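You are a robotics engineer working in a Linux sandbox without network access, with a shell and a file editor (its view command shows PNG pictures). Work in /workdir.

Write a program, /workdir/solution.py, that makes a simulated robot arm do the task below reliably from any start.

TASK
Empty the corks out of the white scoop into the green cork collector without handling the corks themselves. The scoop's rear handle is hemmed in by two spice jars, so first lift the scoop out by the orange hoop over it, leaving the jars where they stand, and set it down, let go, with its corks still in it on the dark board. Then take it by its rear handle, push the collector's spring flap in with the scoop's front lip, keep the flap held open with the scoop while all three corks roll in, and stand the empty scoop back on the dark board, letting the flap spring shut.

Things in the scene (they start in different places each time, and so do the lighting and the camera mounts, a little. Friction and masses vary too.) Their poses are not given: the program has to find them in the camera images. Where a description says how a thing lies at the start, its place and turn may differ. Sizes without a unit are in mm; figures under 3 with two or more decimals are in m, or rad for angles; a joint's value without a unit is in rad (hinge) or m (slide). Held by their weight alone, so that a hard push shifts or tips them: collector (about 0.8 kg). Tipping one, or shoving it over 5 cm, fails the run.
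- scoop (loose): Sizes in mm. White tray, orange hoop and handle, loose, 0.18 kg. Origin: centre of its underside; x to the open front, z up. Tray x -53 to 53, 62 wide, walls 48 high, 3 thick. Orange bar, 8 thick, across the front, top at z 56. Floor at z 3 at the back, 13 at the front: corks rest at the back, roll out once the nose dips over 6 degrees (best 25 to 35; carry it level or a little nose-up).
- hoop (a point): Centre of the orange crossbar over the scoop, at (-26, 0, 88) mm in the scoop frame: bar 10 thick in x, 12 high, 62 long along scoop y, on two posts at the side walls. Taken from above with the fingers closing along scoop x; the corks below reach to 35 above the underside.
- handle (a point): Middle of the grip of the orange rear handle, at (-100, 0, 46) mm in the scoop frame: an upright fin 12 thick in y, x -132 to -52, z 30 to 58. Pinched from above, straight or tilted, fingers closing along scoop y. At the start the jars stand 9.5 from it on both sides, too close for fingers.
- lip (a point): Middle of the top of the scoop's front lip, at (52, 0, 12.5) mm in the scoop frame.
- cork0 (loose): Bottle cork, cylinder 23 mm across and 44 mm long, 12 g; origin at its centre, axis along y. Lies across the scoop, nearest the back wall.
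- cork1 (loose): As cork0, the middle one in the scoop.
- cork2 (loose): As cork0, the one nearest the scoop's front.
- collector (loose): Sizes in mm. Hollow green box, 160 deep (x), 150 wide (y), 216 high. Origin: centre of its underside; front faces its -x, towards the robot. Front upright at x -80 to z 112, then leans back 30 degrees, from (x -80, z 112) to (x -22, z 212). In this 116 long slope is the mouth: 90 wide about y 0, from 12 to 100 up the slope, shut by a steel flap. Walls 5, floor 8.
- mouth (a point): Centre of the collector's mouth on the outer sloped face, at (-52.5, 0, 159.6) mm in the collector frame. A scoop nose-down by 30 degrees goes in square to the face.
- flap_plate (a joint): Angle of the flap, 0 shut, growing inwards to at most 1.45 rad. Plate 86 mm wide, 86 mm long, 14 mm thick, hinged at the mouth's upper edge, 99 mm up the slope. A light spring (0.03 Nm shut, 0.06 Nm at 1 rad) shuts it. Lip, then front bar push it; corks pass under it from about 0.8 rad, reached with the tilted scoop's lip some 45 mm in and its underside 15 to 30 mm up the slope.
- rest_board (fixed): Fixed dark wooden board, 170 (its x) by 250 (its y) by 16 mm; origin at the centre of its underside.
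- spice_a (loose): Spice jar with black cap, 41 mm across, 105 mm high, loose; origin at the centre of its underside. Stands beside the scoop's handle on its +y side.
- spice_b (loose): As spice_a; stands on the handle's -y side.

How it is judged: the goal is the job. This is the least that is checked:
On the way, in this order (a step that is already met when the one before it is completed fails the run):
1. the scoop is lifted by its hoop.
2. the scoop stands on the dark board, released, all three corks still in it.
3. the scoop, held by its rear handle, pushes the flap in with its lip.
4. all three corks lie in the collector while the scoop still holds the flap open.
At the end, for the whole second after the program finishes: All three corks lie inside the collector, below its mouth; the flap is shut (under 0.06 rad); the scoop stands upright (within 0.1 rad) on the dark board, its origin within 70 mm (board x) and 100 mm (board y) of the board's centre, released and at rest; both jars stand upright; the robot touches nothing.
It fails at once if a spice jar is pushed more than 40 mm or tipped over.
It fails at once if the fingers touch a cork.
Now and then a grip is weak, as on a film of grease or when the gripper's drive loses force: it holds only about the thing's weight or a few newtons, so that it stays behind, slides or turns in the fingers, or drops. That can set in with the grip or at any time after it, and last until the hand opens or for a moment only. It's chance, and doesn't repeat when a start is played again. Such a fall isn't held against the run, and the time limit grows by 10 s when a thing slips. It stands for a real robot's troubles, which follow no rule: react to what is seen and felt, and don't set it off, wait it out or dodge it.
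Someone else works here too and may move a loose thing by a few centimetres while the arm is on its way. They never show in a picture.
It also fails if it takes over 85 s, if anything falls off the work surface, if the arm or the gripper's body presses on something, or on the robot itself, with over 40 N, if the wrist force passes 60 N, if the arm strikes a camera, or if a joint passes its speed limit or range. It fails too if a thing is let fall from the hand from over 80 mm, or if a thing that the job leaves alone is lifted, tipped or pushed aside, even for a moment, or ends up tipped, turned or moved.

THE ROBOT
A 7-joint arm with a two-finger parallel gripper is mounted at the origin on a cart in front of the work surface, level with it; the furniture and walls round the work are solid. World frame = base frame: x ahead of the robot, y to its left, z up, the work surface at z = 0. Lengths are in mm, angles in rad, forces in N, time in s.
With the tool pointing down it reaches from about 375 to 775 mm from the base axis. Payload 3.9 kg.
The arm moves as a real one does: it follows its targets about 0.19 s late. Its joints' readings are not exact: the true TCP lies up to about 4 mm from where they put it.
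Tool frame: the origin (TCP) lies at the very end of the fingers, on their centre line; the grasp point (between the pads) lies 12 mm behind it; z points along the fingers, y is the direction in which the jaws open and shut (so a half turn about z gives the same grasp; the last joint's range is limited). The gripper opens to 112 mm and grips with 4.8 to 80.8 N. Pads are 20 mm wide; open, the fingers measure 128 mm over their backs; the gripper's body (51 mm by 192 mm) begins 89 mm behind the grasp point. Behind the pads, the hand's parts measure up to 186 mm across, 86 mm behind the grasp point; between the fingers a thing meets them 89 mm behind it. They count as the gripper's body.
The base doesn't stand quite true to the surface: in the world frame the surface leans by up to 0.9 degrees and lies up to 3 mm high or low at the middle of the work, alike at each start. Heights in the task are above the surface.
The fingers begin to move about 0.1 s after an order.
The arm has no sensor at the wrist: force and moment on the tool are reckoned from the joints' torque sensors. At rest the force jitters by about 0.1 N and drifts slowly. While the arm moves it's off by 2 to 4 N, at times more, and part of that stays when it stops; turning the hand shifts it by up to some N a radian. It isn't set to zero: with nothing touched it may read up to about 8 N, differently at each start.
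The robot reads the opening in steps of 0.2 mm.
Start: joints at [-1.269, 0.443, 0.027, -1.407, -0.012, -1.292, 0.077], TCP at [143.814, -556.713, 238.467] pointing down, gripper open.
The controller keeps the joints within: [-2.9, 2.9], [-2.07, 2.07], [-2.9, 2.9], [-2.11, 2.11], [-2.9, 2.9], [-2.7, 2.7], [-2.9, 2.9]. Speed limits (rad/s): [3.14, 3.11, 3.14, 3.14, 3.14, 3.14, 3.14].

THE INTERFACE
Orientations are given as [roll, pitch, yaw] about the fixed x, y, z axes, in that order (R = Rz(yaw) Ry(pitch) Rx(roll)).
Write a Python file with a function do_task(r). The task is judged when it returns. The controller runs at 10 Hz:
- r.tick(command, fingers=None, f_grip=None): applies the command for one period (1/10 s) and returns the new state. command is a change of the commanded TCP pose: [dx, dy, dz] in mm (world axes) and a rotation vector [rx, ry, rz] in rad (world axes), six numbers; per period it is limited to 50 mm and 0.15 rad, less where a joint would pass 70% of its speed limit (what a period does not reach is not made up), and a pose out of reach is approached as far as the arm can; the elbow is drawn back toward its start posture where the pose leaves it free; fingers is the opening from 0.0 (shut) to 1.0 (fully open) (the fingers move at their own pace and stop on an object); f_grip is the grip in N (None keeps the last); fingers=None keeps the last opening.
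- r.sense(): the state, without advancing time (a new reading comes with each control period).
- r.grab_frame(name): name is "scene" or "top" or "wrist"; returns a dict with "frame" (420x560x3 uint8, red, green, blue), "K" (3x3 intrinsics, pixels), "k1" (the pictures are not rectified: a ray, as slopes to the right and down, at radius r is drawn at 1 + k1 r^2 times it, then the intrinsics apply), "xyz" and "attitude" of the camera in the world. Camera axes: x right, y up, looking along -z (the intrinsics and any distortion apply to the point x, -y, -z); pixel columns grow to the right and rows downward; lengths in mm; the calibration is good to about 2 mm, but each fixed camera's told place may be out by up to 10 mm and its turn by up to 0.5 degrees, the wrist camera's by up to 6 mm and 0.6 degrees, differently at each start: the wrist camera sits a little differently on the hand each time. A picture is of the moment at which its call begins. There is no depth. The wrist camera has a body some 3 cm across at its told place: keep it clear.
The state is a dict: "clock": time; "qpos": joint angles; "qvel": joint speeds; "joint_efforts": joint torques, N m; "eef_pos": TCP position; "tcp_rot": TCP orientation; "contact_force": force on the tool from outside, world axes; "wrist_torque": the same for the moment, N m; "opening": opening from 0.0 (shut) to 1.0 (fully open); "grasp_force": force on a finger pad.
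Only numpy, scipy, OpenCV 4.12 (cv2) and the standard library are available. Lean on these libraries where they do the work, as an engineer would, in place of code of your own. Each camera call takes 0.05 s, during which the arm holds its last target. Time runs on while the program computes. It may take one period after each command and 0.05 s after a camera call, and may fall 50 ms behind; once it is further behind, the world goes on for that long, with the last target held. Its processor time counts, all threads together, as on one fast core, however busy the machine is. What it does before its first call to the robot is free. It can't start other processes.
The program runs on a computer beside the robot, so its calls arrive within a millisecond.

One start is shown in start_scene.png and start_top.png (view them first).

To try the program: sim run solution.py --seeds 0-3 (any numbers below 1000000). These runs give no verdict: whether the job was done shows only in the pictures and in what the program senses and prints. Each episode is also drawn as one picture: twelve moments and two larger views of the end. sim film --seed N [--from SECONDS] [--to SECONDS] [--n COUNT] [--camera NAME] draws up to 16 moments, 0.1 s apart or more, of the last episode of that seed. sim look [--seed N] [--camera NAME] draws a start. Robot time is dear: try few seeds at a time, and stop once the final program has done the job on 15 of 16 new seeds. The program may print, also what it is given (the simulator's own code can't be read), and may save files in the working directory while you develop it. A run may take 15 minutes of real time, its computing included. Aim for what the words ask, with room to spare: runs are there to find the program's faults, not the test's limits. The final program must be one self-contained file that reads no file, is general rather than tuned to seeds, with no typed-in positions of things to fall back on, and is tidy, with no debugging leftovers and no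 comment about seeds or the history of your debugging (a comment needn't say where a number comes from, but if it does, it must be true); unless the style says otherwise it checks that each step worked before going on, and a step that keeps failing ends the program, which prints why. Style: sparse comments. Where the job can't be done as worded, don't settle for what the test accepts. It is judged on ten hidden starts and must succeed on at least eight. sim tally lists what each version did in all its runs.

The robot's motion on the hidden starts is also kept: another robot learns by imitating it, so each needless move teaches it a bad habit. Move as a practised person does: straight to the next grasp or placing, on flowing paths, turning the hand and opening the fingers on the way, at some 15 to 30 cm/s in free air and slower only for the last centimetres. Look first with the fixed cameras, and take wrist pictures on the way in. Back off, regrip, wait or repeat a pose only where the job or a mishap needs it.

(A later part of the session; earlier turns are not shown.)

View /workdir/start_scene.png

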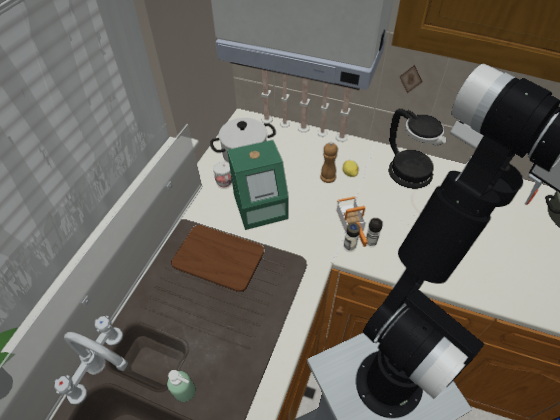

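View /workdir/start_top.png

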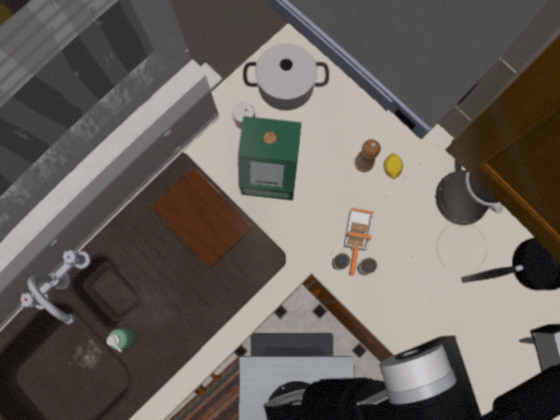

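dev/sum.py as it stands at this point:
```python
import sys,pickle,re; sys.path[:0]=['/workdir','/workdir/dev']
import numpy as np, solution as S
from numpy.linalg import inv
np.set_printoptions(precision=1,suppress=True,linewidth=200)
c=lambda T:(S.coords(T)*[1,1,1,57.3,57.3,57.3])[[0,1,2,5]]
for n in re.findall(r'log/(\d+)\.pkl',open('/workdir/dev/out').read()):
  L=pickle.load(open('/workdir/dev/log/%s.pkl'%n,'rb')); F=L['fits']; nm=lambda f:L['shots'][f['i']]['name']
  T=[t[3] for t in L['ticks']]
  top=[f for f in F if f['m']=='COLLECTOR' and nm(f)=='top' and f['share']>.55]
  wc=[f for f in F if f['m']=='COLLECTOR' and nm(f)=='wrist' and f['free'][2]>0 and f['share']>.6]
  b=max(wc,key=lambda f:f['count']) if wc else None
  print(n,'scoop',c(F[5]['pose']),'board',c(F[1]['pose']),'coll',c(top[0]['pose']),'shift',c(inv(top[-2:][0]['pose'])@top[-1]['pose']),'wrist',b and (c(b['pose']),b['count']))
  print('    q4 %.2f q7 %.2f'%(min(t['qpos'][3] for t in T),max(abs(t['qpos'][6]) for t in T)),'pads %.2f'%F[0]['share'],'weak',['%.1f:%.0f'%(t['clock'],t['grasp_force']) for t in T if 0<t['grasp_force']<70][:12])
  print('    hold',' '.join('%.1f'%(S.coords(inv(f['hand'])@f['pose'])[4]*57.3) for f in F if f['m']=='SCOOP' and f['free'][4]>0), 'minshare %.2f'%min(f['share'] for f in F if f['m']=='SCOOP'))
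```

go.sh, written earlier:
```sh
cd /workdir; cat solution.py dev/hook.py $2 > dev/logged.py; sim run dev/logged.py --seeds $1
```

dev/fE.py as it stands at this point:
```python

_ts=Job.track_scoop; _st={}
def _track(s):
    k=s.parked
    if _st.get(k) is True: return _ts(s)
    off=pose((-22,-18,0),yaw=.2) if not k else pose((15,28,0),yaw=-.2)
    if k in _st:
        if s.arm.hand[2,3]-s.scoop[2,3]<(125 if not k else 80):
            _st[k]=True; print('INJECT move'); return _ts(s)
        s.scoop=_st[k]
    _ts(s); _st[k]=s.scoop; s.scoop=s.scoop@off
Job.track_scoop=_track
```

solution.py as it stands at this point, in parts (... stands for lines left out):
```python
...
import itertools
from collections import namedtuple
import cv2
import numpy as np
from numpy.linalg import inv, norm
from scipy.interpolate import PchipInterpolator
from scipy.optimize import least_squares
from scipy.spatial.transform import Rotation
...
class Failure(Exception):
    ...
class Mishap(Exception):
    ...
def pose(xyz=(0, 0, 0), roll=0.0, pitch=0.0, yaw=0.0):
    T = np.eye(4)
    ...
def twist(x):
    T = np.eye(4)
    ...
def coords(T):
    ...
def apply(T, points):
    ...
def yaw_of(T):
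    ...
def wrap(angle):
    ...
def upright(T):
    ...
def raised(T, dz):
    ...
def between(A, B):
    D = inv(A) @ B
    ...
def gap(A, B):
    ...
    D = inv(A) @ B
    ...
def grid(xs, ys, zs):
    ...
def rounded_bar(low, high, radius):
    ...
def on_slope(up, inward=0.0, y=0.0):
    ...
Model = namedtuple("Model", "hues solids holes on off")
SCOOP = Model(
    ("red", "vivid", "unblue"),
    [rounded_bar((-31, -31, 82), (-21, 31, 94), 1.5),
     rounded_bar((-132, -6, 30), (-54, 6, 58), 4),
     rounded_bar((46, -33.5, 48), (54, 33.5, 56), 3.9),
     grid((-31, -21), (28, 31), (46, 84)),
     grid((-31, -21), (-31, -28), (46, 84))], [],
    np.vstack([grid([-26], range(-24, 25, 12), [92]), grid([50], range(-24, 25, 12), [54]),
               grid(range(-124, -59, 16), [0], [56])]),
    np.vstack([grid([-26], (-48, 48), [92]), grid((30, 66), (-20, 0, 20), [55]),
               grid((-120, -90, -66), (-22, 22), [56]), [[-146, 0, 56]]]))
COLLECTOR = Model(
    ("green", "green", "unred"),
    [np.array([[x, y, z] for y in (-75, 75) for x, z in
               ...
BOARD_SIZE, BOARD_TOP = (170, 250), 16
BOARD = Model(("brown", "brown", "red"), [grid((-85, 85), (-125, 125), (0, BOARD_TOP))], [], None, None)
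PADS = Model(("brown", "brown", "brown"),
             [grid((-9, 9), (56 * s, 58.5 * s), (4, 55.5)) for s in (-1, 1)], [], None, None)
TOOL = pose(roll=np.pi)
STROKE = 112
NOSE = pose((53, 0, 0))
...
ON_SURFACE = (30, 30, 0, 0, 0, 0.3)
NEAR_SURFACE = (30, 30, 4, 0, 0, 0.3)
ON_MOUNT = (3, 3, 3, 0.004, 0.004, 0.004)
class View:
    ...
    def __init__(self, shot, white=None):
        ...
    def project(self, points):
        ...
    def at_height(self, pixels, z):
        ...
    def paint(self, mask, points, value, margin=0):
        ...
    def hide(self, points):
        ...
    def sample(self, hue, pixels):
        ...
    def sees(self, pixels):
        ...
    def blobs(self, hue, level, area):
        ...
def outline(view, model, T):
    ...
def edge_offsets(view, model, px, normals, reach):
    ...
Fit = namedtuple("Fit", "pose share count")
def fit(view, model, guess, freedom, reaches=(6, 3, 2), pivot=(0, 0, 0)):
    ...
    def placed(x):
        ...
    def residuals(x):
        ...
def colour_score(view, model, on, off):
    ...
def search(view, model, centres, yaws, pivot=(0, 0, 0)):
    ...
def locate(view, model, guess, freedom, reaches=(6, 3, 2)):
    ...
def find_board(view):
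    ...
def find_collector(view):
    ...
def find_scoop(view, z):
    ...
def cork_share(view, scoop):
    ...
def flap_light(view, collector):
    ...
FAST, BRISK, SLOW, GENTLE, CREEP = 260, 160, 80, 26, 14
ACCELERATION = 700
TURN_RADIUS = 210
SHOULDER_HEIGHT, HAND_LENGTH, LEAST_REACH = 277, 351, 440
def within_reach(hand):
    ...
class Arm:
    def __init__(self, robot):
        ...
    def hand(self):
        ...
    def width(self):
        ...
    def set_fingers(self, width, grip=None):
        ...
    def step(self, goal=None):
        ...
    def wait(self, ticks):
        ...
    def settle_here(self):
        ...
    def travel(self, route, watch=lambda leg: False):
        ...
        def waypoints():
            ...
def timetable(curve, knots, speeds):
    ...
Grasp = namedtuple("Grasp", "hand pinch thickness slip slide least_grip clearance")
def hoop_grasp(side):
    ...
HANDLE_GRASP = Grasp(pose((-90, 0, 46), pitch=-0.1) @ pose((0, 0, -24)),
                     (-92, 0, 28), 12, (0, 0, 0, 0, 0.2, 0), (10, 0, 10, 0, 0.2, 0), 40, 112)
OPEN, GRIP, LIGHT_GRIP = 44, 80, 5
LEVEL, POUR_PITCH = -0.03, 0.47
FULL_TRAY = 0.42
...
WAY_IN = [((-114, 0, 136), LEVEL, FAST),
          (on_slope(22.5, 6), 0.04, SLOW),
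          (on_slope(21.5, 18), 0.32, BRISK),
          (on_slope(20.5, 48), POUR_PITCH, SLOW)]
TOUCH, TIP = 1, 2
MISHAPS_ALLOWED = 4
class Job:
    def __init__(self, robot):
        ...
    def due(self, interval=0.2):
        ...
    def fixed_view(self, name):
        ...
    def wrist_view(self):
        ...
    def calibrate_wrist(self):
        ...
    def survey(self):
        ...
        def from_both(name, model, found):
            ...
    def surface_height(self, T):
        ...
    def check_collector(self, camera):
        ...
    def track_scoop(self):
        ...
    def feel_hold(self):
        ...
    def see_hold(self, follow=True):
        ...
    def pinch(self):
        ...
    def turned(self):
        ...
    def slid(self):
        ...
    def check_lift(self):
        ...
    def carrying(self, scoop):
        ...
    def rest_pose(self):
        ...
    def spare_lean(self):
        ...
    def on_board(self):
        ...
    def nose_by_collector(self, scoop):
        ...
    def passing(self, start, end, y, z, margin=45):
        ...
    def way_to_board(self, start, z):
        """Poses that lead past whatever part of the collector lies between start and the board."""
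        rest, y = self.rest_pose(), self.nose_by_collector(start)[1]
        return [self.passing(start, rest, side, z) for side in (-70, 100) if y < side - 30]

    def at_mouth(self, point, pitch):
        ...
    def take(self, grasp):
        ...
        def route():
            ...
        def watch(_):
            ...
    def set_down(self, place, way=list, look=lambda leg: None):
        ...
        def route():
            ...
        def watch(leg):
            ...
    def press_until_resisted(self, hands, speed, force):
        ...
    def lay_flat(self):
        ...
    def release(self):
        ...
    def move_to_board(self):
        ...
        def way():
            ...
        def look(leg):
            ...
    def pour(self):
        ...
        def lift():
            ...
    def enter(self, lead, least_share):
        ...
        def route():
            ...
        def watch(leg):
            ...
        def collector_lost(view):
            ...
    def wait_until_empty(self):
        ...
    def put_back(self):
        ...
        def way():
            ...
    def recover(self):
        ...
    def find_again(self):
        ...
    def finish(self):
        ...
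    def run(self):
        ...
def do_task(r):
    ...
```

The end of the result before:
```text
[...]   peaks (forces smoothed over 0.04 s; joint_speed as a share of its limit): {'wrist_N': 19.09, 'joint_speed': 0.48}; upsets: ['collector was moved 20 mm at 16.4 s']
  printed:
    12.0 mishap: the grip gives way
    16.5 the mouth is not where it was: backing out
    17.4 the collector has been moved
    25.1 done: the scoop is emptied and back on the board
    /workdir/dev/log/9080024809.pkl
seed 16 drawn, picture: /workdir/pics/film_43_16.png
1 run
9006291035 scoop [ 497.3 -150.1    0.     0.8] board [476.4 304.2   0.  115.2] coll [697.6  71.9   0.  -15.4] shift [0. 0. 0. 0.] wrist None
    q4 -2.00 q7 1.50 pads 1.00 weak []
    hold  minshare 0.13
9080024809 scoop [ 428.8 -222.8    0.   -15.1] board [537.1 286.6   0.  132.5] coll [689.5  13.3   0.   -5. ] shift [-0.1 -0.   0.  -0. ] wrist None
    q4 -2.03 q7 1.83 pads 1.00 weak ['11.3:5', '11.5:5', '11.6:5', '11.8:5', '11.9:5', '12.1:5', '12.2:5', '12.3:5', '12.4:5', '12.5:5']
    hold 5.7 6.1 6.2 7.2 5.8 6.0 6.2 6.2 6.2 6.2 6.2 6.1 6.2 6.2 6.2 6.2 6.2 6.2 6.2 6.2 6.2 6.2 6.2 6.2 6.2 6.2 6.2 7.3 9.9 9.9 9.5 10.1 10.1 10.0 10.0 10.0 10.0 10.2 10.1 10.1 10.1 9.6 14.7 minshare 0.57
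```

```bash
cd /workdir && python3 dev/show.py 9006291035 ftp 1.6 4; python3 dev/show.py 9080024809 ft 15.6 17.6 | grep -v SCOOP;  python3 dev/show.py 9080024809 ft 22 26; python3 dev/show.py 9006291035 p 2.4 4
```

View /workdir/dev/a.png

```text
3 2.47 wrist SCOOP 0.52 15 [ 498.4 -153.4   -1.1    0.     0.    -5.1] [ -93.6   79.4 -198.6    9.9    1.7   82.9]
3 2.47 wrist SCOOP 0.52 16 [ 498.2 -154.8   -1.6    0.     0.    -6.2] [ -92.3   79.2 -199.3    9.9    1.9   81.8]
4 2.72 wrist SCOOP 0.95 42 [ 498.6 -147.3   -8.6    0.     0.     2. ] [ -68.8   53.  -192.2   11.     0.6   89.3]
5 2.97 wrist SCOOP 0.93 50 [ 497.8 -148.2   -7.8    0.     0.     2.2] [ -59.9   52.6 -181.3   11.2    1.6   84.1]
6 3.22 wrist SCOOP 0.98 54 [ 497.8 -149.    -8.3    0.     0.     1.8] [ -49.5   47.7 -153.7   11.3    2.4   80.1]
7 3.47 wrist SCOOP 0.13 13 [ 480.3 -183.9   -9.4    0.     0.     2.4] [ -11.8   23.2 -121.3   11.3    2.4   79.5]
7 3.47 wrist SCOOP 0.98 50 [ 498.3 -149.    -8.2    0.     0.     1.9] [ -40.9   48.7 -114.2   11.3    2.5   78.9]
1.67 [16.1 20.1 -1.9] 0.02 [ 291.7 -371.8  233.2] [-1.2 -0.7  0.6] w44.0 g0 q4 -1.80 [ 1.4 -2.1 -1.9]
1.77 [16.1 20.  -2.3] 0.02 [ 307.8 -351.8  231.5] [ 1.4 -0.6  1.4] w44.0 g0 q4 -1.82 [0.7 1.  0.9]
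1.87 [16.1 20.  -2.7] 0.02 [ 323.9 -331.9  229.5] [-1.5 -1.1  1. ] w44.0 g0 q4 -1.84 [ 1.7 -2.7 -2.4]
1.97 [16.  20.  -3.2] 0.02 [ 339.9 -312.   227.2] [-1.9  0.1 -0.1] w44.0 g0 q4 -1.86 [ 1.3 -2.3 -1.7]
2.07 [16.  19.9 -3.8] 0.02 [ 355.9 -292.1  224.4] [ 1.5 -0.6  0.4] w44.0 g0 q4 -1.87 [1.5 1.3 1. ]
2.17 [15.9 19.8 -4.7] 0.02 [ 372.1 -272.4  222.6] [-1.9  0.3  2. ] w44.0 g0 q4 -1.88 [-1.1 -4.4 -1.6]
2.27 [15.7 19.6 -5.8] 0.02 [ 388.3 -252.9  221. ] [ 0.4 -2.   0.7] w44.0 g0 q4 -1.88 [ 4.1  0.6 -1.1]
2.37 [15.4 19.2 -7.6] 0.02 [ 404.3 -233.4  216.7] [ 0.  -0.8 -0.3] w44.0 g0 q4 -1.88 [ 3.4  0.5 -0.7]
2.47 [ 14.7  18.4 -10.5] 0.01 [ 419.4 -213.9  210.1] [-0.  -1.6  1.6] w44.0 g0 q4 -1.88 [ 3.2 -1.3 -1.6]
2.62 [-1.6 -1.5 -4. ] 0.05 [ 438.1 -187.7  197.2] [-0.8  0.5 -2.4] w44.0 g0 q4 -1.88 [ 6.5 -1.1 -2.1]
2.72 [-3.2 -3.4 -2.9] 0.05 [ 445.7 -181.   192.7] [-0.1 -0.8  1.8] w44.0 g0 q4 -1.89 [ 2.8 -3.8 -2.2]
2.87 [ 3.   0.5 -8.3] 0.05 [ 446.6 -178.6  186. ] [ 0.1 -1.2  2. ] w44.0 g0 q4 -1.90 [ 2.3 -1.1 -0.9]
2.97 [  4.7   4.2 -15.2] 0.03 [ 447.8 -179.1  181.4] [-1.1 -0.1  2. ] w44.0 g0 q4 -1.92 [ 0.6 -1.6 -0.6]
3.12 [  0.4  -0.4 -25.3] 0.01 [ 451.4 -177.3  166.6] [ 0.5 -0.1  0.9] w44.0 g0 q4 -1.94 [2.2 1.2 0.4]
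3.22 [ -0.2  -0.7 -16.2] 0.01 [ 453.7 -176.4  151.8] [ 0.9 -0.4 -0. ] w44.0 g0 q4 -1.96 [ 3.4  1.6 -0. ]
3.37 [ -0.2  -0.6 -24.2] 0.00 [ 453.4 -176.4  127.3] [-0.4 -1.2  0.6] w44.0 g0 q4 -1.99 [ 3.6  0.  -1.4]
3.47 [ -0.1  -0.3 -13. ] 0.00 [ 454.3 -176.9  111.6] [-0.8 -0.6  2.1] w44.0 g0 q4 -2.00 [ 1.5 -3.  -1.2]
54 15.73 top COLLE 1.00 90 [689.5  13.3   0.    0.    0.   -5. ] 
55 15.88 wrist COLLE 0.92 12 [706.2  21.4   0.4   0.    0.   -3.6] 
56 16.03 wrist COLLE 0.88 14 [698.9  28.3   0.4   0.    0.   -2.1] 
57 16.18 wrist COLLE 1.00 25 [698.8  26.3   0.4   0.    0.   -5.4] 
58 16.33 wrist COLLE 1.00 29 [698.7  26.7   0.4   0.    0.   -4.5] 
59 16.48 wrist COLLE 0.93 25 [718.3  22.6   0.4   0.    0.   -5.2] 
60 17.33 top COLLE 1.00 90 [709.4   9.4   0.    0.    0.   -5.2] 
61 17.58 top COLLE 1.00 90 [709.5   9.4   0.    0.    0.   -5.2] 
15.63 [  7.6 -27.9   0.5] 0.12 [425.5 108.8 155.5] [3.3 4.6 1.6] w11.4 g80 q4 -2.02 [ 4.9 -2.7  2.7]
15.73 [  5.7 -13.4   0.2] 0.05 [427.1  91.7 156.5] [4.3 4.7 0.1] w11.4 g80 q4 -2.02 [ 7.  -3.9  2. ]
15.88 [ 8.6 -9.3  0.5] 0.03 [432.4  65.6 158. ] [2.2 0.5 0.2] w11.4 g80 q4 -2.01 [-0.4  0.2  1.5]
16.03 [12.2 -1.5  0.4] 0.01 [442.   50.8 157.6] [ 2.6  0.3 -0.7] w11.4 g80 q4 -1.99 [-0.2 -1.2  2. ]
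16.18 [11.9 -0.8  0.3] 0.01 [453.1  44.  156.9] [ 5.3  3.4 -0.1] w11.4 g80 q4 -1.95 [ 5.6 -6.1  2.6]
16.33 [11.   1.6  0.4] 0.02 [464.9  40.1 156.9] [ 4.4  1.5 -2. ] w11.4 g80 q4 -1.91 [ 3.9 -6.   2.6]
16.48 [10.7 -0.7  0.6] 0.02 [476.3  42.  157. ] [ 4.   3.  -1.6] w11.4 g80 q4 -1.87 [ 6.2 -4.6  1.4]
16.63 [-3.4  0.3  0. ] 0.00 [487.   42.5 157.3] [ 4.8  1.9 -1.1] w11.4 g80 q4 -1.83 [ 3.3 -5.   1.8]
16.73 [-10.3   0.8   0. ] 0.01 [488.5  42.4 156.8] [ 2.5  1.  -1.3] w11.4 g80 q4 -1.82 [ 1.7 -2.5  2.3]
16.83 [-15.4   1.2   0. ] 0.01 [484.3  42.3 155.5] [5.3 0.2 0.8] w11.4 g80 q4 -1.83 [-0.7 -4.5  2.1]
16.93 [-15.7   1.2   0. ] 0.01 [473.   44.6 154.6] [ 4.4  1.3 -0.5] w11.4 g80 q4 -1.87 [ 0.7 -4.3  3. ]
17.03 [-12.6   1.    0. ] 0.01 [459.5  46.8 155.3] [ 4.5  1.9 -1.7] w11.4 g80 q4 -1.91 [ 3.9 -6.4  2.9]
17.13 [-5.6  0.4  0. ] 0.01 [446.   47.7 156. ] [ 3.7  2.4 -2.2] w11.4 g80 q4 -1.96 [ 5.6 -5.5  2.3]
17.23 [-0.6  0.   0. ] 0.00 [435.9  48.5 156.5] [3.3 1.6 0.4] w11.4 g80 q4 -1.99 [ 1.2 -2.2  2.8]
17.33 [0. 0. 0.] 0.00 [431.   48.4 157. ] [ 2.5  2.7 -0.3] w11.4 g80 q4 -2.01 [ 4.8 -0.9  0.8]
17.48 [ 3.4 -0.6 -0.4] 0.00 [428.8  48.  157.3] [3.6 2.4 0.7] w11.4 g80 q4 -2.02 [ 2.7 -2.5  2.1]
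17.58 [10.2 -1.7 -0.9] 0.01 [429.2  47.9 157.4] [3.9 2.4 0.2] w11.4 g80 q4 -2.02 [ 2.9 -2.9  2. ]
80 22.03 wrist SCOOP 0.69 52 [551.5  94.1 150.7   0.1   1.8   5.2] [ 82.3   0.2 -38.1   0.   10.    0.1]
81 22.28 wrist SCOOP 0.67 50 [549.7 146.4 134.3  -0.1  -1.7  15.4] [ 82.3   0.2 -38.1   0.   10.    0.1]
81 22.28 wrist SCOOP 0.83 64 [549.6 146.4 131.9  -0.1  -1.5  15.4] [ 81.8   0.2 -40.5   0.   10.2   0.1]
82 22.53 wrist SCOOP 0.80 61 [548.1 204.7 108.6  -0.4  -1.   26.3] [ 81.8   0.2 -40.4   0.   10.1   0.1]
83 22.78 wrist SCOOP 0.71 54 [550.8 263.7  86.   -0.2  -0.6  36.3] [ 81.8   0.2 -40.3   0.   10.1   0.1]
84 23.03 wrist SCOOP 0.66 50 [552.  298.6  54.5  -0.1  -0.2  42.1] [ 81.8   0.2 -40.3   0.   10.1   0.1]
84 23.03 wrist SCOOP 0.73 55 [552.3 299.   56.2  -0.1  -0.7  42.1] [ 82.6   0.2 -38.7   0.    9.6   0.1]
84 23.03 wrist SCOOP 0.57 54 [548.2 295.2  37.5  -0.1   4.4  42.1] [ 73.8   0.2 -56.2   0.   14.7   0.1]
85 25.03 wrist SCOOP 0.83 86 [552.2 308.   17.8   0.    0.   43.8] [  70.4    0.3 -108.     0.1   10.1    0.6]
86 25.08 top COLLE 1.00 90 [709.4   9.4   0.    0.    0.   -5.2] 
22.03 [ -0.   15.4 -11. ] 0.07 [465.   86.  176.8] [4.2 1.8 1.5] w11.4 g80 q4 -1.93 [ 0.9 -4.4  2.8]
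22.18 [  3.3  27.4 -13.6] 0.11 [461.7 106.6 161.2] [ 2.2  3.1 -1. ] w11.4 g80 q4 -1.99 [ 4.3 -1.   2.2]
22.28 [ 3.4 18.7 -7.8] 0.08 [464.6 122.8 155.1] [ 4.7  2.3 -0.6] w11.4 g80 q4 -2.00 [ 3.5 -6.9  5. ]
22.43 [  6.   28.1 -10.8] 0.11 [465.6 148.3 140.3] [ 1.9  1.4 -2.4] w11.4 g80 q4 -2.00 [ 1.7 -1.2  3.2]
22.53 [ 4.4 18.4 -8.6] 0.07 [469.1 165.8 132.5] [3.8 2.2 1. ] w11.4 g80 q4 -1.99 [ 0.5 -5.   4.6]
22.68 [  6.3  24.9 -18.1] 0.10 [475.6 194.2 120.4] [ 4.1  4.4 -0.6] w11.4 g80 q4 -1.96 [ 6.4 -6.2  5.6]
22.78 [  2.3   8.7 -13.9] 0.03 [479.9 211.8 110.5] [ 4.3  4.8 -0.7] w11.4 g80 q4 -1.94 [ 7.4 -6.2  5.4]
22.93 [  0.5   1.8 -14.9] 0.01 [484.5 232.6  91.3] [3.1 5.3 0.2] w11.4 g80 q4 -1.92 [ 6.1 -4.4  5.2]
23.03 [-0. -0. -8.] 0.00 [486.9 239.8  79.6] [4.6 4.8 1.6] w11.4 g80 q4 -1.92 [ 4.1 -7.7  5.9]
23.23 [-0.  -0.  -7.1] 0.00 [487.1 248.4  61.6] [4.1 4.6 0.5] w11.4 g80 q4 -1.92 [ 3.8 -7.2  6.3]
23.33 [-0.  -0.  -1.4] 0.00 [489.  248.4  57.4] [ 6.2  4.1 -0.8] w11.4 g80 q4 -1.92 [  5.1 -11.5   8.2]
23.43 [-0.  -0.  -1.4] 0.00 [489.9 248.   53.7] [6.  3.3 1. ] w11.4 g80 q4 -1.92 [  1.  -11.6   8. ]
23.53 [-0.  -0.  -1.4] 0.00 [489.8 248.1  51.2] [5.4 2.7 0.2] w11.4 g80 q4 -1.92 [  1.1 -10.    7.2]
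23.63 [-0.  -0.  -1.4] 0.00 [489.1 247.9  49.1] [6.2 3.6 0.1] w11.4 g80 q4 -1.92 [  3.  -11.8   8.4]
23.73 [-0.  -0.  -1.4] 0.00 [488.5 247.6  47.2] [5.8 3.8 1.5] w11.4 g80 q4 -1.92 [  1.7 -11.4   7.9]
23.83 [-0.  -0.  -1.4] 0.00 [488.3 247.5  45.6] [6.1 4.1 1.2] w11.4 g80 q4 -1.92 [  2.7 -11.8   8.3]
23.93 [-0.  -0.  -1.4] 0.00 [488.1 247.4  44. ] [5.1 5.  1.3] w11.4 g80 q4 -1.92 [  6.3 -10.5   7.7]
24.03 [-0.  -0.  -1.4] 0.00 [488.1 247.2  43. ] [ 1.3  2.7 15.5] w11.4 g80 q4 -1.92 [ 8.  -8.9  8.2]
24.13 [0.  0.  3.8] 0.00 [488.2 247.   42.5] [-0.7  1.2 22.7] w11.4 g80 q4 -1.92 [ 7.7 -8.5  8.1]
24.23 [0. 0. 0.] 0.00 [487.5 247.   41.9] [5.1 4.  2.7] w19.2 g0 q4 -1.92 [  4.4 -10.4   6.6]
24.33 [0.  0.  3.5] 0.00 [487.1 246.8  41.9] [4.9 3.3 2.9] w31.0 g0 q4 -1.92 [  3.1 -10.6   6.6]
24.43 [ 0.   0.  10.5] 0.00 [486.2 246.4  42.4] [4.1 4.5 2. ] w41.7 g0 q4 -1.91 [ 6.3 -8.8  6.1]
24.53 [ 0.   0.  15.7] 0.00 [485.3 245.9  46. ] [3.1 4.4 0.3] w43.8 g0 q4 -1.91 [ 7.  -6.   4.8]
24.63 [ 0.  0. 16.] 0.00 [486.1 246.3  57.9] [4.2 4.4 1.6] w44.0 g0 q4 -1.90 [ 6.3 -8.7  6.1]
24.73 [ 0.   0.  15.7] 0.00 [487.2 246.8  73.5] [5.9 4.8 1.2] w44.0 g0 q4 -1.88 [  8.2 -12.    8. ]
24.83 [ 0.   0.  10.3] 0.00 [487.6 247.1  89.1] [4.1 5.7 1.9] w44.0 g0 q4 -1.87 [ 9.7 -8.5  6.3]
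24.93 [0.  0.  3.3] 0.00 [487.9 247.2 102.6] [3.5 3.7 1.3] w44.0 g0 q4 -1.86 [ 6.6 -6.8  5.2]
25.03 [0. 0. 0.] 0.00 [488.1 247.3 111.7] [2.1 3.4 1.7] w44.0 g0 q4 -1.85 [ 5.  -3.9  3.5]
```

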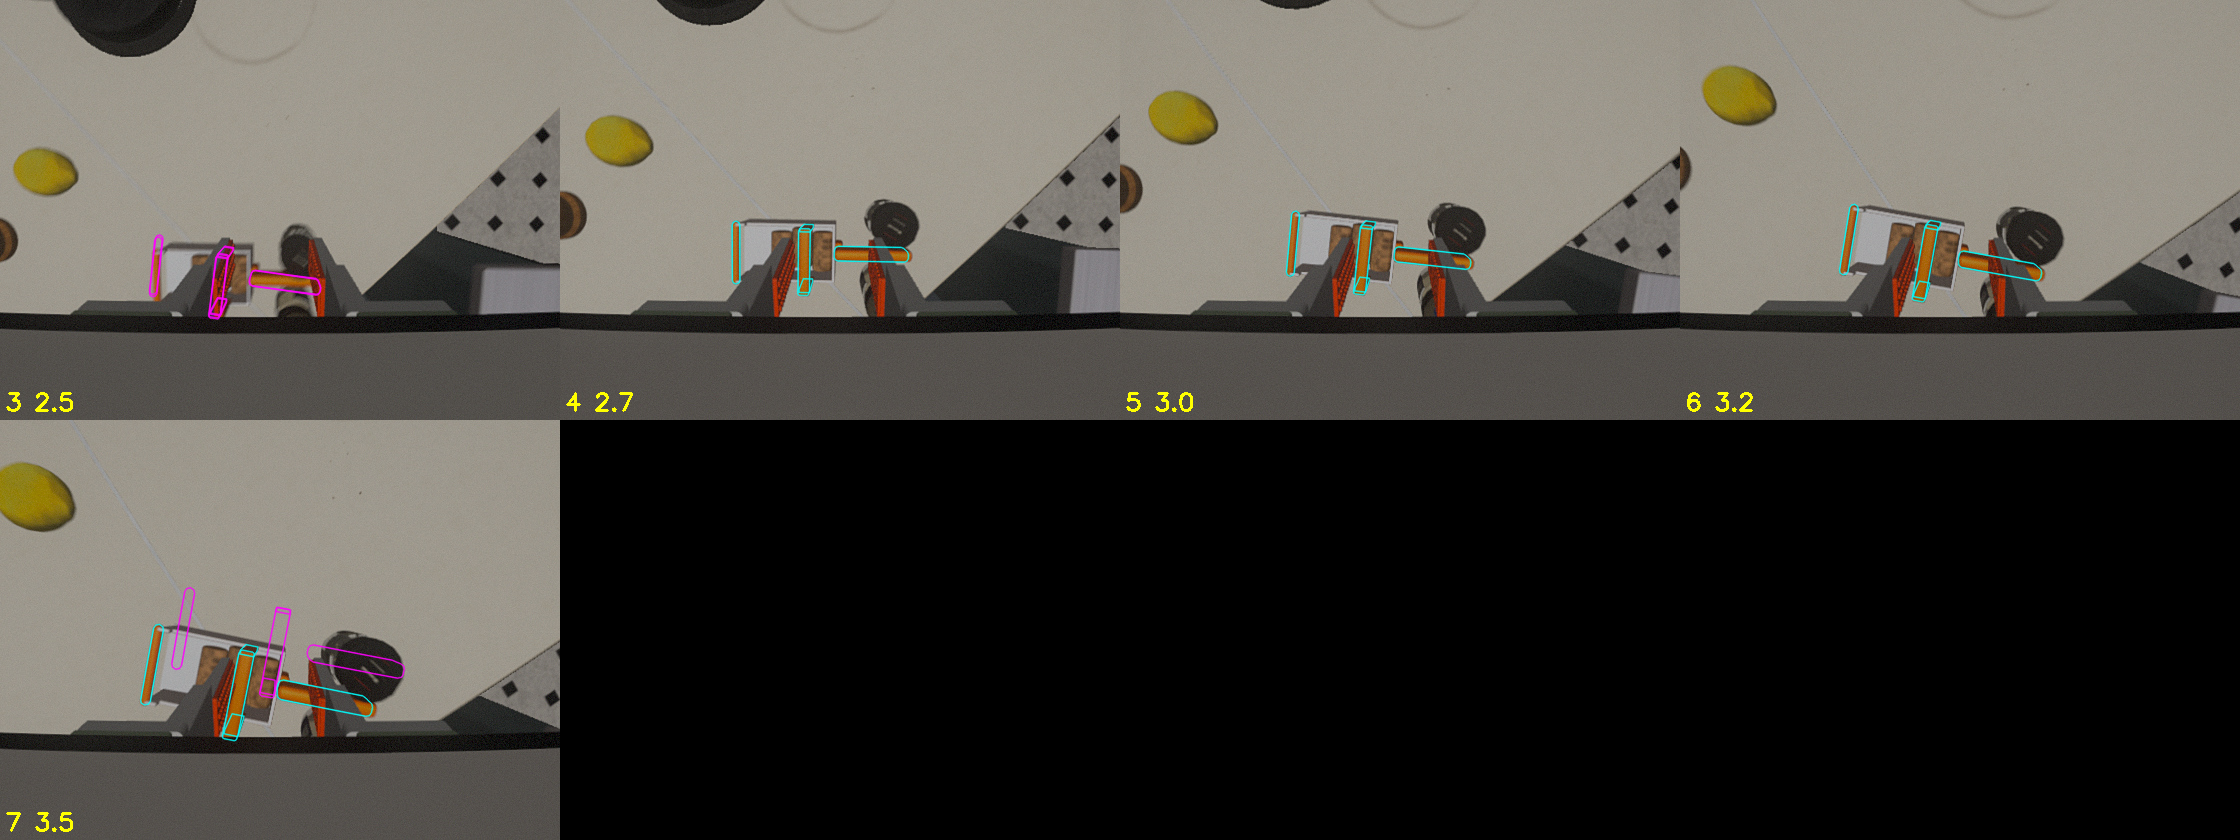

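```bash
cd /workdir && sed -i 's/(125 if not k else 80)/(185 if not k else 100)/' dev/fE.py && sh dev/go.sh 15 dev/fE.py | tee dev/out; python3 dev/sum.py; python3 dev/show.py $(grep -o '[0-9]*\.pkl' dev/out | cut -d. -f1) ft 2.4 13 | grep -v 'g80'
```

```text
seed 15: ran (22.36 s, 0.41 s of it while the program computed)
  peaks (forces smoothed over 0.04 s; joint_speed as a share of its limit): {'wrist_N': 23.12, 'joint_speed': 0.46}
  printed:
    3.2 INJECT move
    3.2 the scoop has been moved
    9.2 INJECT move
    9.3 the scoop has been moved
    21.0 done: the scoop is emptied and back on the board
    /workdir/dev/log/9401759130.pkl
seed 15 drawn, picture: /workdir/pics/film_44_15.png
1 run
9401759130 scoop [ 497.3 -150.1    0.     0.8] board [476.4 304.2   0.  115.2] coll [697.6  71.9   0.  -15.4] shift [ 3.7  0.   0.  -0.2] wrist None
    q4 -2.04 q7 2.08 pads 1.00 weak []
    hold 5.8 6.0 6.0 6.0 6.0 6.0 6.0 6.0 5.9 5.9 5.9 6.0 6.0 6.0 6.0 6.0 5.9 6.1 7.5 8.7 9.1 8.3 9.1 8.8 8.8 8.8 8.8 8.8 8.8 8.8 minshare 0.07
3 2.46 wrist SCOOP 0.67 18 [ 498.4 -150.2   -1.6    0.     0.    -2.3] [ -96.8   79.6 -198.5   10.     1.2   85.7]
3 2.46 wrist SCOOP 0.71 20 [ 498.6 -150.    -2.9    0.     0.    -2.4] [ -97.2   79.7 -199.8   10.     1.3   85.6]
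4 2.66 wrist SCOOP 0.91 43 [ 499.1 -146.8   -9.1    0.     0.     1.9] [ -71.5   58.4 -193.8   10.7    0.1   90.2]
5 2.91 wrist SCOOP 0.91 49 [ 497.7 -148.1   -7.8    0.     0.     2. ] [ -61.5   49.7 -184.3   11.1    1.1   86.5]
6 3.16 wrist SCOOP 0.07 6 [ 481.7 -170.3   -7.7    0.     0.    10.5] [ -35.3   27.7 -169.    11.5    0.4   90. ]
6 3.16 wrist SCOOP 0.96 54 [ 497.7 -149.    -8.     0.     0.     1.8] [ -53.1   47.4 -165.9   11.3    2.1   81.4]
7 3.41 wrist SCOOP 0.98 51 [ 498.  -148.9   -6.8    0.     0.     1.5] [ -43.6   46.8 -135.9   11.3    1.9   80.7]
8 3.66 wrist SCOOP 0.94 65 [ 498.3 -149.    -4.9    0.     0.     1.7] [ -33.9   36.5 -122.3   11.4    0.9   85.6]
9 3.91 wrist SCOOP 0.94 66 [ 498.8 -150.1   -5.1    0.     0.     1.6] [ -25.5   28.4 -101.3   11.5    0.4   88.7]
10 4.16 wrist SCOOP 0.95 69 [ 498.4 -150.    -4.3    0.     0.     1.8] [-20.1  25.6 -75.5  11.5   0.1  89.9]
11 4.51 scene COLLE 0.90 77 [686.3  65.3   0.    0.    0.  -15.6] 
12 4.76 wrist SCOOP 0.87 60 [ 497.2 -149.8   -4.3    0.     0.     1.7] [-18.1  26.6 -62.7  11.6  -0.1  89.9]
13 5.01 wrist SCOOP 0.86 61 [ 498.3 -149.4   -3.     0.1   -0.1    1.8] [-17.9  26.6 -62.1  11.6  -0.1  89.9]
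14 5.26 wrist SCOOP 0.86 61 [ 495.4 -150.    12.1   -0.     0.4    1.8] [-17.9  26.6 -62.2  11.6  -0.1  89.9]
15 5.51 wrist SCOOP 0.86 61 [ 496.6 -150.5   49.7   -0.1    0.2    1.7] [-17.9  26.6 -62.1  11.6  -0.1  89.9]
16 5.76 wrist SCOOP 0.85 60 [ 496.7 -148.3   88.9   -0.1    0.1    1.6] [-17.9  26.6 -62.1  11.6  -0.1  89.9]
17 6.01 wrist SCOOP 0.80 57 [ 496.6 -133.5  113.3   -0.2   -0.     1.7] [-17.9  26.6 -62.1  11.6  -0.1  89.9]
18 6.26 wrist SCOOP 0.83 59 [498.8 -89.6 117.9   0.1  -0.7   3.3] [-17.9  26.6 -62.1  11.6  -0.1  89.9]
19 6.51 wrist SCOOP 0.83 59 [497.6 -26.7 119.1   0.1  -1.3   7.1] [-17.9  26.6 -62.1  11.6  -0.1  89.9]
20 6.76 wrist SCOOP 0.86 61 [497.   38.6 119.3   0.2  -1.8  11. ] [-17.9  26.6 -62.1  11.6  -0.1  89.9]
21 7.01 wrist SCOOP 0.86 61 [496.7 103.3 122.1   0.2  -2.   14.4] [-17.8  26.6 -62.   11.6  -0.1  89.9]
22 7.26 wrist SCOOP 0.89 63 [497.9 168.3 122.3   0.2  -2.   17.7] [-17.8  26.6 -62.   11.6  -0.1  89.9]
22 7.26 wrist BOARD 0.00 0 [474.6 299.4   0.    0.    0.  115.2] 
23 7.51 wrist SCOOP 0.84 58 [500.  232.  112.8   0.1  -1.7  21.1] [-17.8  26.6 -61.6  11.6  -0.1  89.9]
23 7.51 wrist BOARD 0.00 0 [474.6 299.4   0.    0.    0.  115.2] 
24 7.76 wrist SCOOP 0.86 59 [498.8 283.8  81.6  -0.1  -0.5  23.7] [-17.6  26.6 -61.3  11.6  -0.1  89.9]
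24 7.76 wrist BOARD 0.73 19 [472.4 303.4   0.2   0.    0.  116. ] 
25 8.01 wrist SCOOP 0.83 57 [498.1 311.7  45.7   0.1  -0.   25.3] [-17.6  26.6 -61.2  11.6  -0.1  89.9]
25 8.01 wrist BOARD 0.88 28 [472.9 302.4   3.1   0.    0.  116.1] 
26 8.96 wrist SCOOP 0.86 66 [499.6 314.1  19.1   0.    0.   26. ] [-17.   28.6 -59.8  11.7  -0.2  89.8]
27 9.21 wrist SCOOP 0.22 5 [502.3 357.1  19.1   0.    0.   -4.2] [-55.3  51.4 -59.4  10.5   5.3  60.1]
27 9.21 wrist SCOOP 0.82 58 [499.4 314.1  19.1   0.    0.   26. ] [-18.9  29.9 -67.2  11.8  -0.6  89.7]
28 9.41 wrist SCOOP 0.86 64 [498.9 314.3  19.1   0.    0.   26.2] [-23.4  26.6 -90.5  11.7  -0.2  90. ]
29 9.66 wrist SCOOP 0.97 73 [498.1 314.5  19.1   0.    0.   26.7] [ -25.2   26.3 -104.    11.5    0.2   88.1]
30 9.91 wrist SCOOP 0.95 80 [497.6 314.4  19.1   0.    0.   26.9] [ -15.5   35.1 -110.1   10.6    1.6   77.9]
31 10.16 wrist SCOOP 0.95 60 [497.5 314.1  19.1   0.    0.   27.2] [   0.9   42.1 -114.7    9.     3.5   62.4]
32 10.41 wrist SCOOP 0.95 74 [497.2 313.7  19.1   0.    0.   27.1] [  19.5   42.7 -117.8    7.2    5.2   45.6]
33 10.66 wrist SCOOP 0.94 92 [497.4 313.3  19.1   0.    0.   26.9] [  42.6   34.4 -116.6    4.7    6.2   28.8]
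34 10.91 wrist SCOOP 0.92 99 [498.  312.8  19.1   0.    0.   26.9] [  64.1   17.1 -107.9    2.1    6.3   12.2]
35 11.16 wrist SCOOP 0.94 98 [498.9 312.8  19.1   0.    0.   26.5] [ 74.    0.1 -89.7   0.2   6.6   1.1]
36 11.41 wrist SCOOP 0.94 82 [499.1 312.9  19.1   0.    0.   26.4] [ 80.3  -0.3 -57.2  -0.1   6.2  -0.1]
37 11.86 top COLLE 0.99 90 [697.6  72.    0.    0.    0.  -15.4] 
38 12.11 wrist SCOOP 0.85 51 [500.1 313.1  19.1   0.    0.   26.8] [ 88.    0.5 -31.    0.1   5.6   0.3]
39 12.26 wrist SCOOP 0.80 48 [500.9 313.7  19.3   0.    0.   26.8] [ 87.9   0.5 -31.2   0.1   5.8   0.3]
40 12.41 wrist SCOOP 0.78 47 [501.5 314.5  20.1   0.1   0.1  26.8] [ 87.8   0.5 -31.5   0.1   6.    0.3]
41 12.56 wrist SCOOP 0.82 49 [500.6 313.8  20.4   0.1   0.3  26.8] [ 87.8   0.5 -31.5   0.1   6.    0.3]
42 12.71 wrist SCOOP 0.82 49 [499.7 312.8  23.7   0.    0.4  26.8] [ 87.8   0.5 -31.5   0.1   6.    0.3]
43 12.86 wrist SCOOP 0.78 47 [500.1 312.9  29.9   0.    0.1  26.8] [ 87.8   0.5 -31.5   0.1   6.    0.3]
2.46 [ 14.7  18.4 -10.5] 0.01 [ 419.4 -213.9  210.1] [-0.  -0.9  1.2] w44.0 g0 q4 -1.88 [ 2.7 -1.  -1.1]
2.66 [-1.6 -1.5 -4. ] 0.05 [ 441.1 -182.7  194.5] [ 0.7  0.2 -1.7] w44.0 g0 q4 -1.88 [ 5.9  1.2 -0.6]
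2.81 [ 1.3 -0.7 -7.3] 0.06 [ 448.2 -178.7  190.2] [-0.3 -1.   1.4] w44.0 g0 q4 -1.89 [ 2.9 -1.7 -1.5]
2.91 [ 1.3 -0.3 -7.1] 0.05 [ 449.5 -177.6  184.6] [ 0.4 -1.1  1.2] w44.0 g0 q4 -1.90 [ 2.6 -0.1 -0.5]
3.06 [  3.2   3.2 -20.7] 0.02 [ 451.3 -176.8  175.4] [ 0.4 -1.9  2. ] w44.0 g0 q4 -1.92 [ 3.8  0.3 -1.4]
3.16 [ -0.7  -1.3 -16.5] 0.01 [ 453.5 -176.5  164.8] [ 0.7 -0.2  0.9] w44.0 g0 q4 -1.94 [2.1 0.8 0.3]
3.31 [ 5.4  6.1 -4.9] 0.05 [ 453.8 -175.3  143.5] [-0.6  0.  -1.6] w44.0 g0 q4 -1.96 [2.3 1.7 0.4]
3.41 [ 5.4  6.1 -3.3] 0.05 [ 454.9 -173.3  135. ] [-0.4 -0.4  0.5] w44.0 g0 q4 -1.97 [ 1.2 -0.9 -0.1]
3.56 [ 4.3  4.8 -6. ] 0.04 [ 458.6 -165.9  125.8] [-1.6 -0.7  1.6] w44.0 g0 q4 -1.96 [ 2.  -3.6 -2.1]
3.66 [  2.1   2.4 -13.1] 0.02 [ 463.  -161.9  121.7] [-1.5  0.6  0.7] w44.0 g0 q4 -1.95 [ 1.2 -3.2 -1.1]
3.81 [  1.2   1.1 -21.2] 0.01 [ 465.9 -157.3  109.8] [-0.4  0.3  1.9] w44.0 g0 q4 -1.94 [ 0.8 -1.  -0. ]
3.91 [ 0.6  0.6 -8.2] 0.00 [ 470.5 -156.4   99.2] [ 1.  -0.4  0.4] w44.0 g0 q4 -1.94 [2.5 0.8 0.5]
4.06 [  0.5  -0.3 -11.8] 0.00 [ 472.8 -155.6   82.4] [-1.1 -0.7 -0.1] w44.0 g0 q4 -1.95 [ 3.5 -1.4 -1.7]
4.16 [ 0.3 -0.1 -3.6] 0.00 [ 473.  -155.4   73.6] [-0.6 -0.5  0.1] w44.0 g0 q4 -1.95 [ 2.8 -1.2 -1. ]
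4.31 [-0.  -0.   0.4] 0.00 [ 472.5 -155.7   64. ] [-1.7 -0.8 -0. ] w44.0 g0 q4 -1.95 [ 3.  -2.9 -2.4]
4.41 [0. 0. 0.] 0.00 [ 472.7 -156.    62.2] [-1.7 -1.2  0.7] w44.0 g0 q4 -1.95 [ 3.4 -3.1 -2.6]
4.51 [0. 0. 0.] 0.00 [ 472.6 -156.7   61.9] [-1.9 -1.3  0.9] w36.2 g0 q4 -1.95 [ 2.6 -3.9 -2.7]
4.66 [0. 0. 0.] 0.00 [ 471.5 -156.1   61.2] [-1.6 -1.  -0. ] w18.2 g0 q4 -1.95 [ 3.7 -2.5 -2.6]
8.86 [0. 0. 0.] 0.00 [476.9 297.8  81.4] [-0.5  0.3  1.3] w16.3 g0 q4 -1.67 [ 0.9 -1.9  0. ]
8.96 [0.  0.  3.5] 0.00 [476.2 297.5  81.2] [-0.7 -0.2  0.8] w28.2 g0 q4 -1.67 [ 1.3 -0.6 -0.3]
9.11 [ 0.   0.  18.2] 0.00 [476.5 297.8  83.6] [-0.2 -0.4  1.3] w42.6 g0 q4 -1.66 [ 2.  -1.5 -0.6]
9.21 [ 0.   0.  12.9] 0.00 [475.5 297.1  89.1] [-0.2 -1.5 -0.1] w43.8 g0 q4 -1.65 [ 3.6  0.  -1.6]
9.41 [-0.3 -0.1  7.1] 0.01 [477.4 298.6 112.6] [-1.6 -0.8  1.3] w44.0 g0 q4 -1.63 [ 2.8 -2.6 -1.7]
9.56 [-2.8 -1.1  2.6] 0.08 [477.  298.4 121.2] [-0.   0.   0.7] w44.0 g0 q4 -1.62 [ 2.  -0.1 -0.2]
9.66 [-3.3 -1.4  1.4] 0.09 [477.2 298.6 126.2] [-0.8  0.7 -0.6] w44.0 g0 q4 -1.62 [ 2.9 -1.  -0.6]
9.81 [-5.2 -2.2  1.2] 0.14 [472.1 297.6 130. ] [-2.   0.1  0.8] w44.0 g0 q4 -1.65 [ 1.7 -2.9 -0.8]
9.91 [-5.2 -2.2  0.8] 0.14 [468.2 297.2 130.6] [-0.3  1.   0.5] w44.0 g0 q4 -1.68 [ 0.6 -0.3  0.8]
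10.06 [-5.3 -2.2  0.4] 0.14 [461.9 294.5 132.4] [-2.2  0.9  2.4] w44.0 g0 q4 -1.72 [ 0.1 -5.1  0.9]
10.16 [-5.3 -2.2  0.2] 0.15 [458.2 292.9 132.8] [-1.9  1.6  1.7] w44.0 g0 q4 -1.75 [-0.8 -3.6  2.3]
10.31 [-5.2 -2.4 -0.9] 0.15 [452.5 289.5 133.7] [-2.8 -0.1  0.4] w44.0 g0 q4 -1.80 [ 1.3 -2.6  0.6]
10.41 [-5.2 -2.4 -2. ] 0.14 [449.3 287.5 133.6] [-1.7  0.7 -0.5] w44.0 g0 q4 -1.82 [-0.3 -0.5  1.8]
10.56 [-5.3 -2.4 -3.7] 0.14 [442.7 284.4 131.9] [-2.2  0.1  0.4] w44.0 g0 q4 -1.86 [ 0.2 -1.6  1.7]
10.66 [-5.3 -2.4 -5.1] 0.14 [438.7 282.9 129.8] [-2.4 -1.   0.4] w44.0 g0 q4 -1.89 [ 2.2 -2.1  0.6]
10.81 [-5.3 -2.4 -9.1] 0.14 [432.1 279.7 124.5] [-4.3 -0.3  0.2] w44.0 g0 q4 -1.92 [ 0.4 -4.5  3.9]
10.91 [ -3.8  -1.8 -12.6] 0.10 [428.4 278.1 119.2] [-5.1 -0.9  1.4] w44.0 g0 q4 -1.94 [ 2.2 -6.6  4.6]
11.06 [  0.2  -0.2 -18.5] 0.00 [423.9 275.7 109.3] [-4.3 -1.6  1.4] w44.0 g0 q4 -1.97 [ 2.4 -4.6  3.7]
11.16 [  0.1  -0.1 -14.1] 0.00 [423.2 277.   99.8] [-3.5 -2.2  1.8] w44.0 g0 q4 -1.98 [ 4.9 -4.3  2.4]
11.31 [  0.4   0.2 -12.6] 0.00 [422.3 275.6  79.7] [-2.5 -3.   1.3] w44.0 g0 q4 -2.00 [ 5.  -2.8  0.8]
11.41 [ 0.2  0.1 -7.9] 0.00 [422.1 274.7  67.3] [-2.5 -2.2 -0.6] w44.0 g0 q4 -2.01 [ 2.1 -2.3  1.7]
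11.56 [ 0.2  0.2 -3.3] 0.00 [420.7 273.5  51.4] [-3.3 -1.7  0.1] w44.0 g0 q4 -2.02 [ 2.4 -3.8  2.7]
11.66 [0.1 0.1 0. ] 0.00 [420.7 273.5  46.1] [-3.2 -1.9  1.9] w44.0 g0 q4 -2.02 [ 5.  -4.7  2.7]
11.76 [0. 0. 0.] 0.00 [421.  272.8  43.4] [-1.9 -2.3  1.6] w44.0 g0 q4 -2.02 [ 4.5 -3.3  1.1]
11.86 [0. 0. 0.] 0.00 [419.8 272.2  41.9] [-2.2 -2.4  1.1] w36.2 g0 q4 -2.02 [ 4.5 -3.   1.1]
12.01 [0. 0. 0.] 0.00 [418.6 271.6  41. ] [-2.9 -2.6  1.3] w18.2 g0 q4 -2.02 [ 4.7 -3.8  1.9]
```

```bash
cd /workdir && sed -n '445,500p;755,850p' solution.py; grep -n "DBG\|seed" solution.py; awk 'length>115' solution.py; python3 - <<'E'
import ast,re
s=open('/workdir/solution.py').read()
t=ast.parse(s)
names=set()
for n in ast.walk(t):
    if isinstance(n,(ast.FunctionDef,ast.ClassDef)): names.add(n.name)
    if isinstance(n,ast.Name) and isinstance(n.ctx,ast.Store): names.add(n.id)
    if isinstance(n,ast.Attribute) and isinstance(n.ctx,ast.Store): names.add(n.attr)
print([n for n in names if len(re.findall(r'\b%s\b'%n,s))<2])
E
```

```text
# ----------------------------------------------------------------- the job

# hand is the hand's pose in the scoop frame; slip is the scoop's likeliest give, about the pinch,
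# and slide its freedom between the pads; clearance is the fingertips' height on the way in.
Grasp = namedtuple("Grasp", "hand pinch thickness slip slide least_grip clearance")


def hoop_grasp(side):
    """Leaning to the scoop's left keeps the wrist away from the wall units."""
    hand = pose((-26, 0, 88), yaw=side * np.pi / 2, pitch=side * 0.2) @ pose((0, 0, -23))
    return Grasp(hand, (-26, 0, 88), 10, (0, 4, 10, 0, 0, 0), (0, 10, 10, 0.2, 0, 0), 15, 156)


HANDLE_GRASP = Grasp(pose((-90, 0, 46), pitch=-0.1) @ pose((0, 0, -24)),
                     (-92, 0, 28), 12, (0, 0, 0, 0, 0.2, 0), (10, 0, 10, 0, 0.2, 0), 40, 112)
OPEN, GRIP, LIGHT_GRIP = 44, 80, 5
LEVEL, POUR_PITCH = -0.03, 0.47
FULL_TRAY = 0.42

# The scoop's nose in the collector frame, its pitch and its speed, stage by stage.
WAY_IN = [((-114, 0, 136), LEVEL, FAST),
          (on_slope(22.5, 6), 0.04, SLOW),
          (on_slope(21.5, 18), 0.32, BRISK),
          (on_slope(20.5, 48), POUR_PITCH, SLOW)]
TOUCH, TIP = 1, 2
MISHAPS_ALLOWED = 4


class Job:
    def __init__(self, robot):
        self.robot = robot
        self.arm = Arm(robot)
        self.last_look = self.sighted = -np.inf
        self.collector_sighted = False
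        self.grasp = None
        self.held = self.first_held = None
        self.droop = 0.0
        self.lifted_from = None
        self.parked = self.tipped = self.broken_off = self.emptied = False

    # Seeing

    def due(self, interval=0.2):
        return self.arm.state["clock"] - self.last_look > interval

    def fixed_view(self, name):
        self.last_look = self.arm.state["clock"]
        return View(self.robot.grab_frame(name))

    def wrist_view(self):
        self.last_look = self.arm.state["clock"]
        view = View(self.robot.grab_frame("wrist"), self.white)
        view.hand = view.T @ inv(self.told_mount)
        view.T = view.hand @ self.mount
        half = self.arm.width / 2
        for s in (-1, 1):
        lift = [(raised(start, 10), SLOW), (raised(start, 92), BRISK), (start @ pose((0, 15, 120)), BRISK)]
        vias = len(self.way_to_board(start, 0))

        def way():
            rest = self.rest_pose()
            return lift + [(self.passing(start, rest, y, start[2, 3] + 124), FAST) for y in (-70, 100)[2 - vias:]]

        def look(leg):
            view = self.see_hold()
            if leg < 2:
                return self.check_lift()
            self.lifted_from = None
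            if leg >= 3 + vias:
                found = fit(view, BOARD, self.board, NEAR_SURFACE, (16, 6, 3, 2))
                if found.share > 0.6 and found.count > 20:
                    self.board = found.pose

        if self.set_down(self.rest_pose, way, look) and self.slid() < 2.5:
            self.board[2, 3] = self.scoop[2, 3] - BOARD_TOP
        self.scoop[2, 3] = self.rest_pose()[2, 3]
        self.parked = True

    def pour(self):
        if self.take(HANDLE_GRASP) < FULL_TRAY and not self.tipped:
            self.release()
            raise Failure("a cork has left the scoop and may not be handled")
        start = self.scoop

        def lift():
            before = self.at_mouth(*WAY_IN[0][:2])
            return [(raised(start, 15), GENTLE),
                    (raised(start, 42) @ pose(pitch=LEVEL), BRISK),
                    (self.passing(start, before, 100, before[2, 3], margin=60), FAST)]

        for lead, least_share in ((lift, 0.7), (list, 0.55), (list, 0.4)):
            if self.enter(lead, least_share):
                return self.wait_until_empty()
        raise Mishap("the scoop does not get into the mouth")

    def enter(self, lead, least_share):
        """Follow lead() and WAY_IN; back out, giving False, if the mouth is not where it was."""
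        first, stage = len(lead()), 0
        forces = [self.arm.state["contact_force"]]
        cameras = itertools.cycle(("top", "wrist"))
        unpushed = self.collector

        def route():
            stops = lead() + [(self.at_mouth(point, pitch), speed) for point, pitch, speed in WAY_IN]
            return [(self.carrying(scoop), speed) for scoop, speed in stops]

        def watch(leg):
            nonlocal stage
            stage = leg - first
            self.feel_hold()
            if stage < -1:
                self.see_hold()
                return self.check_lift()
            self.lifted_from = None
            self.tipped |= coords(self.arm.hand @ self.held)[4] > 0.1
            force = self.arm.state["contact_force"]
            if stage < TOUCH:
                forces.append(force)
            elif norm(np.subtract(force, np.median(forces[-5:], axis=0))) > 13:
                return True
            if not self.due(0.1 if stage in (TOUCH, TIP) else 0.2):
                return False
            if stage < TOUCH and next(cameras) == "top":
                self.check_collector("top")
                return False
            view = self.see_hold(follow=stage < TIP)
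            if stage < TOUCH and self.turned() > 0.15:
                raise Mishap("the scoop has turned in the fingers")
            return collector_lost(view)

        def collector_lost(view):
            nonlocal unpushed
            found = fit(view, COLLECTOR._replace(holes=[]), self.collector, ON_SURFACE, (14, 5, 2))
            in_sight = self.nose_by_collector(view.hand @ self.held)[0] > -100
            jumped = self.collector_sighted and gap(found.pose, self.collector) > 12
            if stage in (TOUCH, TIP) and in_sight and (found.share < least_share or jumped):
                return True
            if found.share > 0.8 and found.count > 20:
                if stage < TIP:
                    self.collector = unpushed = found.pose
                    self.collector_sighted = True
                elif 3 < (inv(unpushed) @ found.pose)[0, 3] < 18:
                    # The flap's spring can slide the collector back a little.
                    self.collector = found.pose
            return False

        if not self.arm.travel(route, watch):
            return True
        print("the mouth is not where it was: backing out")
        way_out = [self.at_mouth(point, pitch) for point, pitch, _ in WAY_IN[TOUCH:stage][::-1]]
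        way_out.append(self.at_mouth((-130, 0, 138), LEVEL))
        self.arm.travel(lambda: [(self.carrying(scoop), BRISK) for scoop in way_out])
['do_task']
```

```bash
cd /workdir && sed -i 's/self\.sighted\b/self.scoop_seen_at/g; s/self\.collector_sighted/self.mouth_sighted/g; s/if found.share > 0.6 and found.count > 20:/if found.share > 0.6 and found.count > 16:/' solution.py && python3 - <<'E'
s=open('solution.py').read()
a='''            rest = self.rest_pose()
            return lift + [(self.passing(start, rest, y, start[2, 3] + 124), FAST) for y in (-70, 100)[2 - vias:]]
'''
b='''            rest, z = self.rest_pose(), start[2, 3] + 124
            return lift + [(self.passing(start, rest, y, z), FAST) for y in COLLECTOR_SIDES[2 - vias:]]
'''
assert a in s; s=s.replace(a,b)
a="for side in (-70, 100) if"; assert a in s; s=s.replace(a,"for side in COLLECTOR_SIDES if")
s=s.replace("FULL_TRAY = 0.42\n","FULL_TRAY = 0.42\nCOLLECTOR_SIDES = (-70, 100)\n")
s=s.replace("self.passing(start, before, 100, before[2, 3], margin=60)","self.passing(start, before, COLLECTOR_SIDES[1], before[2, 3], margin=60)")
open('solution.py','w').write(s)
E
md5sum solution.py; sim run solution.py --seeds 100-103
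```

```text
85c766787a18cb63d542955b7afeb22b  solution.py
seed 100: ran (23.07 s, 0.17 s of it while the program computed)
  peaks (forces smoothed over 0.04 s; joint_speed as a share of its limit): {'wrist_N': 17.75, 'joint_speed': 0.48}
  printed:
    done: the scoop is emptied and back on the board
seed 101: ran (23.57 s, 0.17 s of it while the program computed)
  peaks (forces smoothed over 0.04 s; joint_speed as a share of its limit): {'wrist_N': 23.86, 'joint_speed': 0.47}
  printed:
    mishap: the grip gives way
    done: the scoop is emptied and back on the board
seed 102: ran (23.22 s, 0.17 s of it while the program computed)
  peaks (forces smoothed over 0.04 s; joint_speed as a share of its limit): {'wrist_N': 23.39, 'joint_speed': 0.47}
  printed:
    the collector has been moved
    done: the scoop is emptied and back on the board
seed 103: ran (24.32 s, 0.17 s of it while the program computed)
  peaks (forces smoothed over 0.04 s; joint_speed as a share of its limit): {'wrist_N': 26.65, 'joint_speed': 0.49}; upsets: ['collector was moved 18 mm at 14.3 s']
  printed:
    the mouth is not where it was: backing out
    the collector has been moved
    done: the scoop is emptied and back on the board
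seed 100 drawn, picture: /workdir/pics/film_48_100.png
seed 101 drawn, picture: /workdir/pics/film_48_101.png
seed 102 drawn, picture: /workdir/pics/film_48_102.png
seed 103 drawn, picture: /workdir/pics/film_48_103.png
4 run
```

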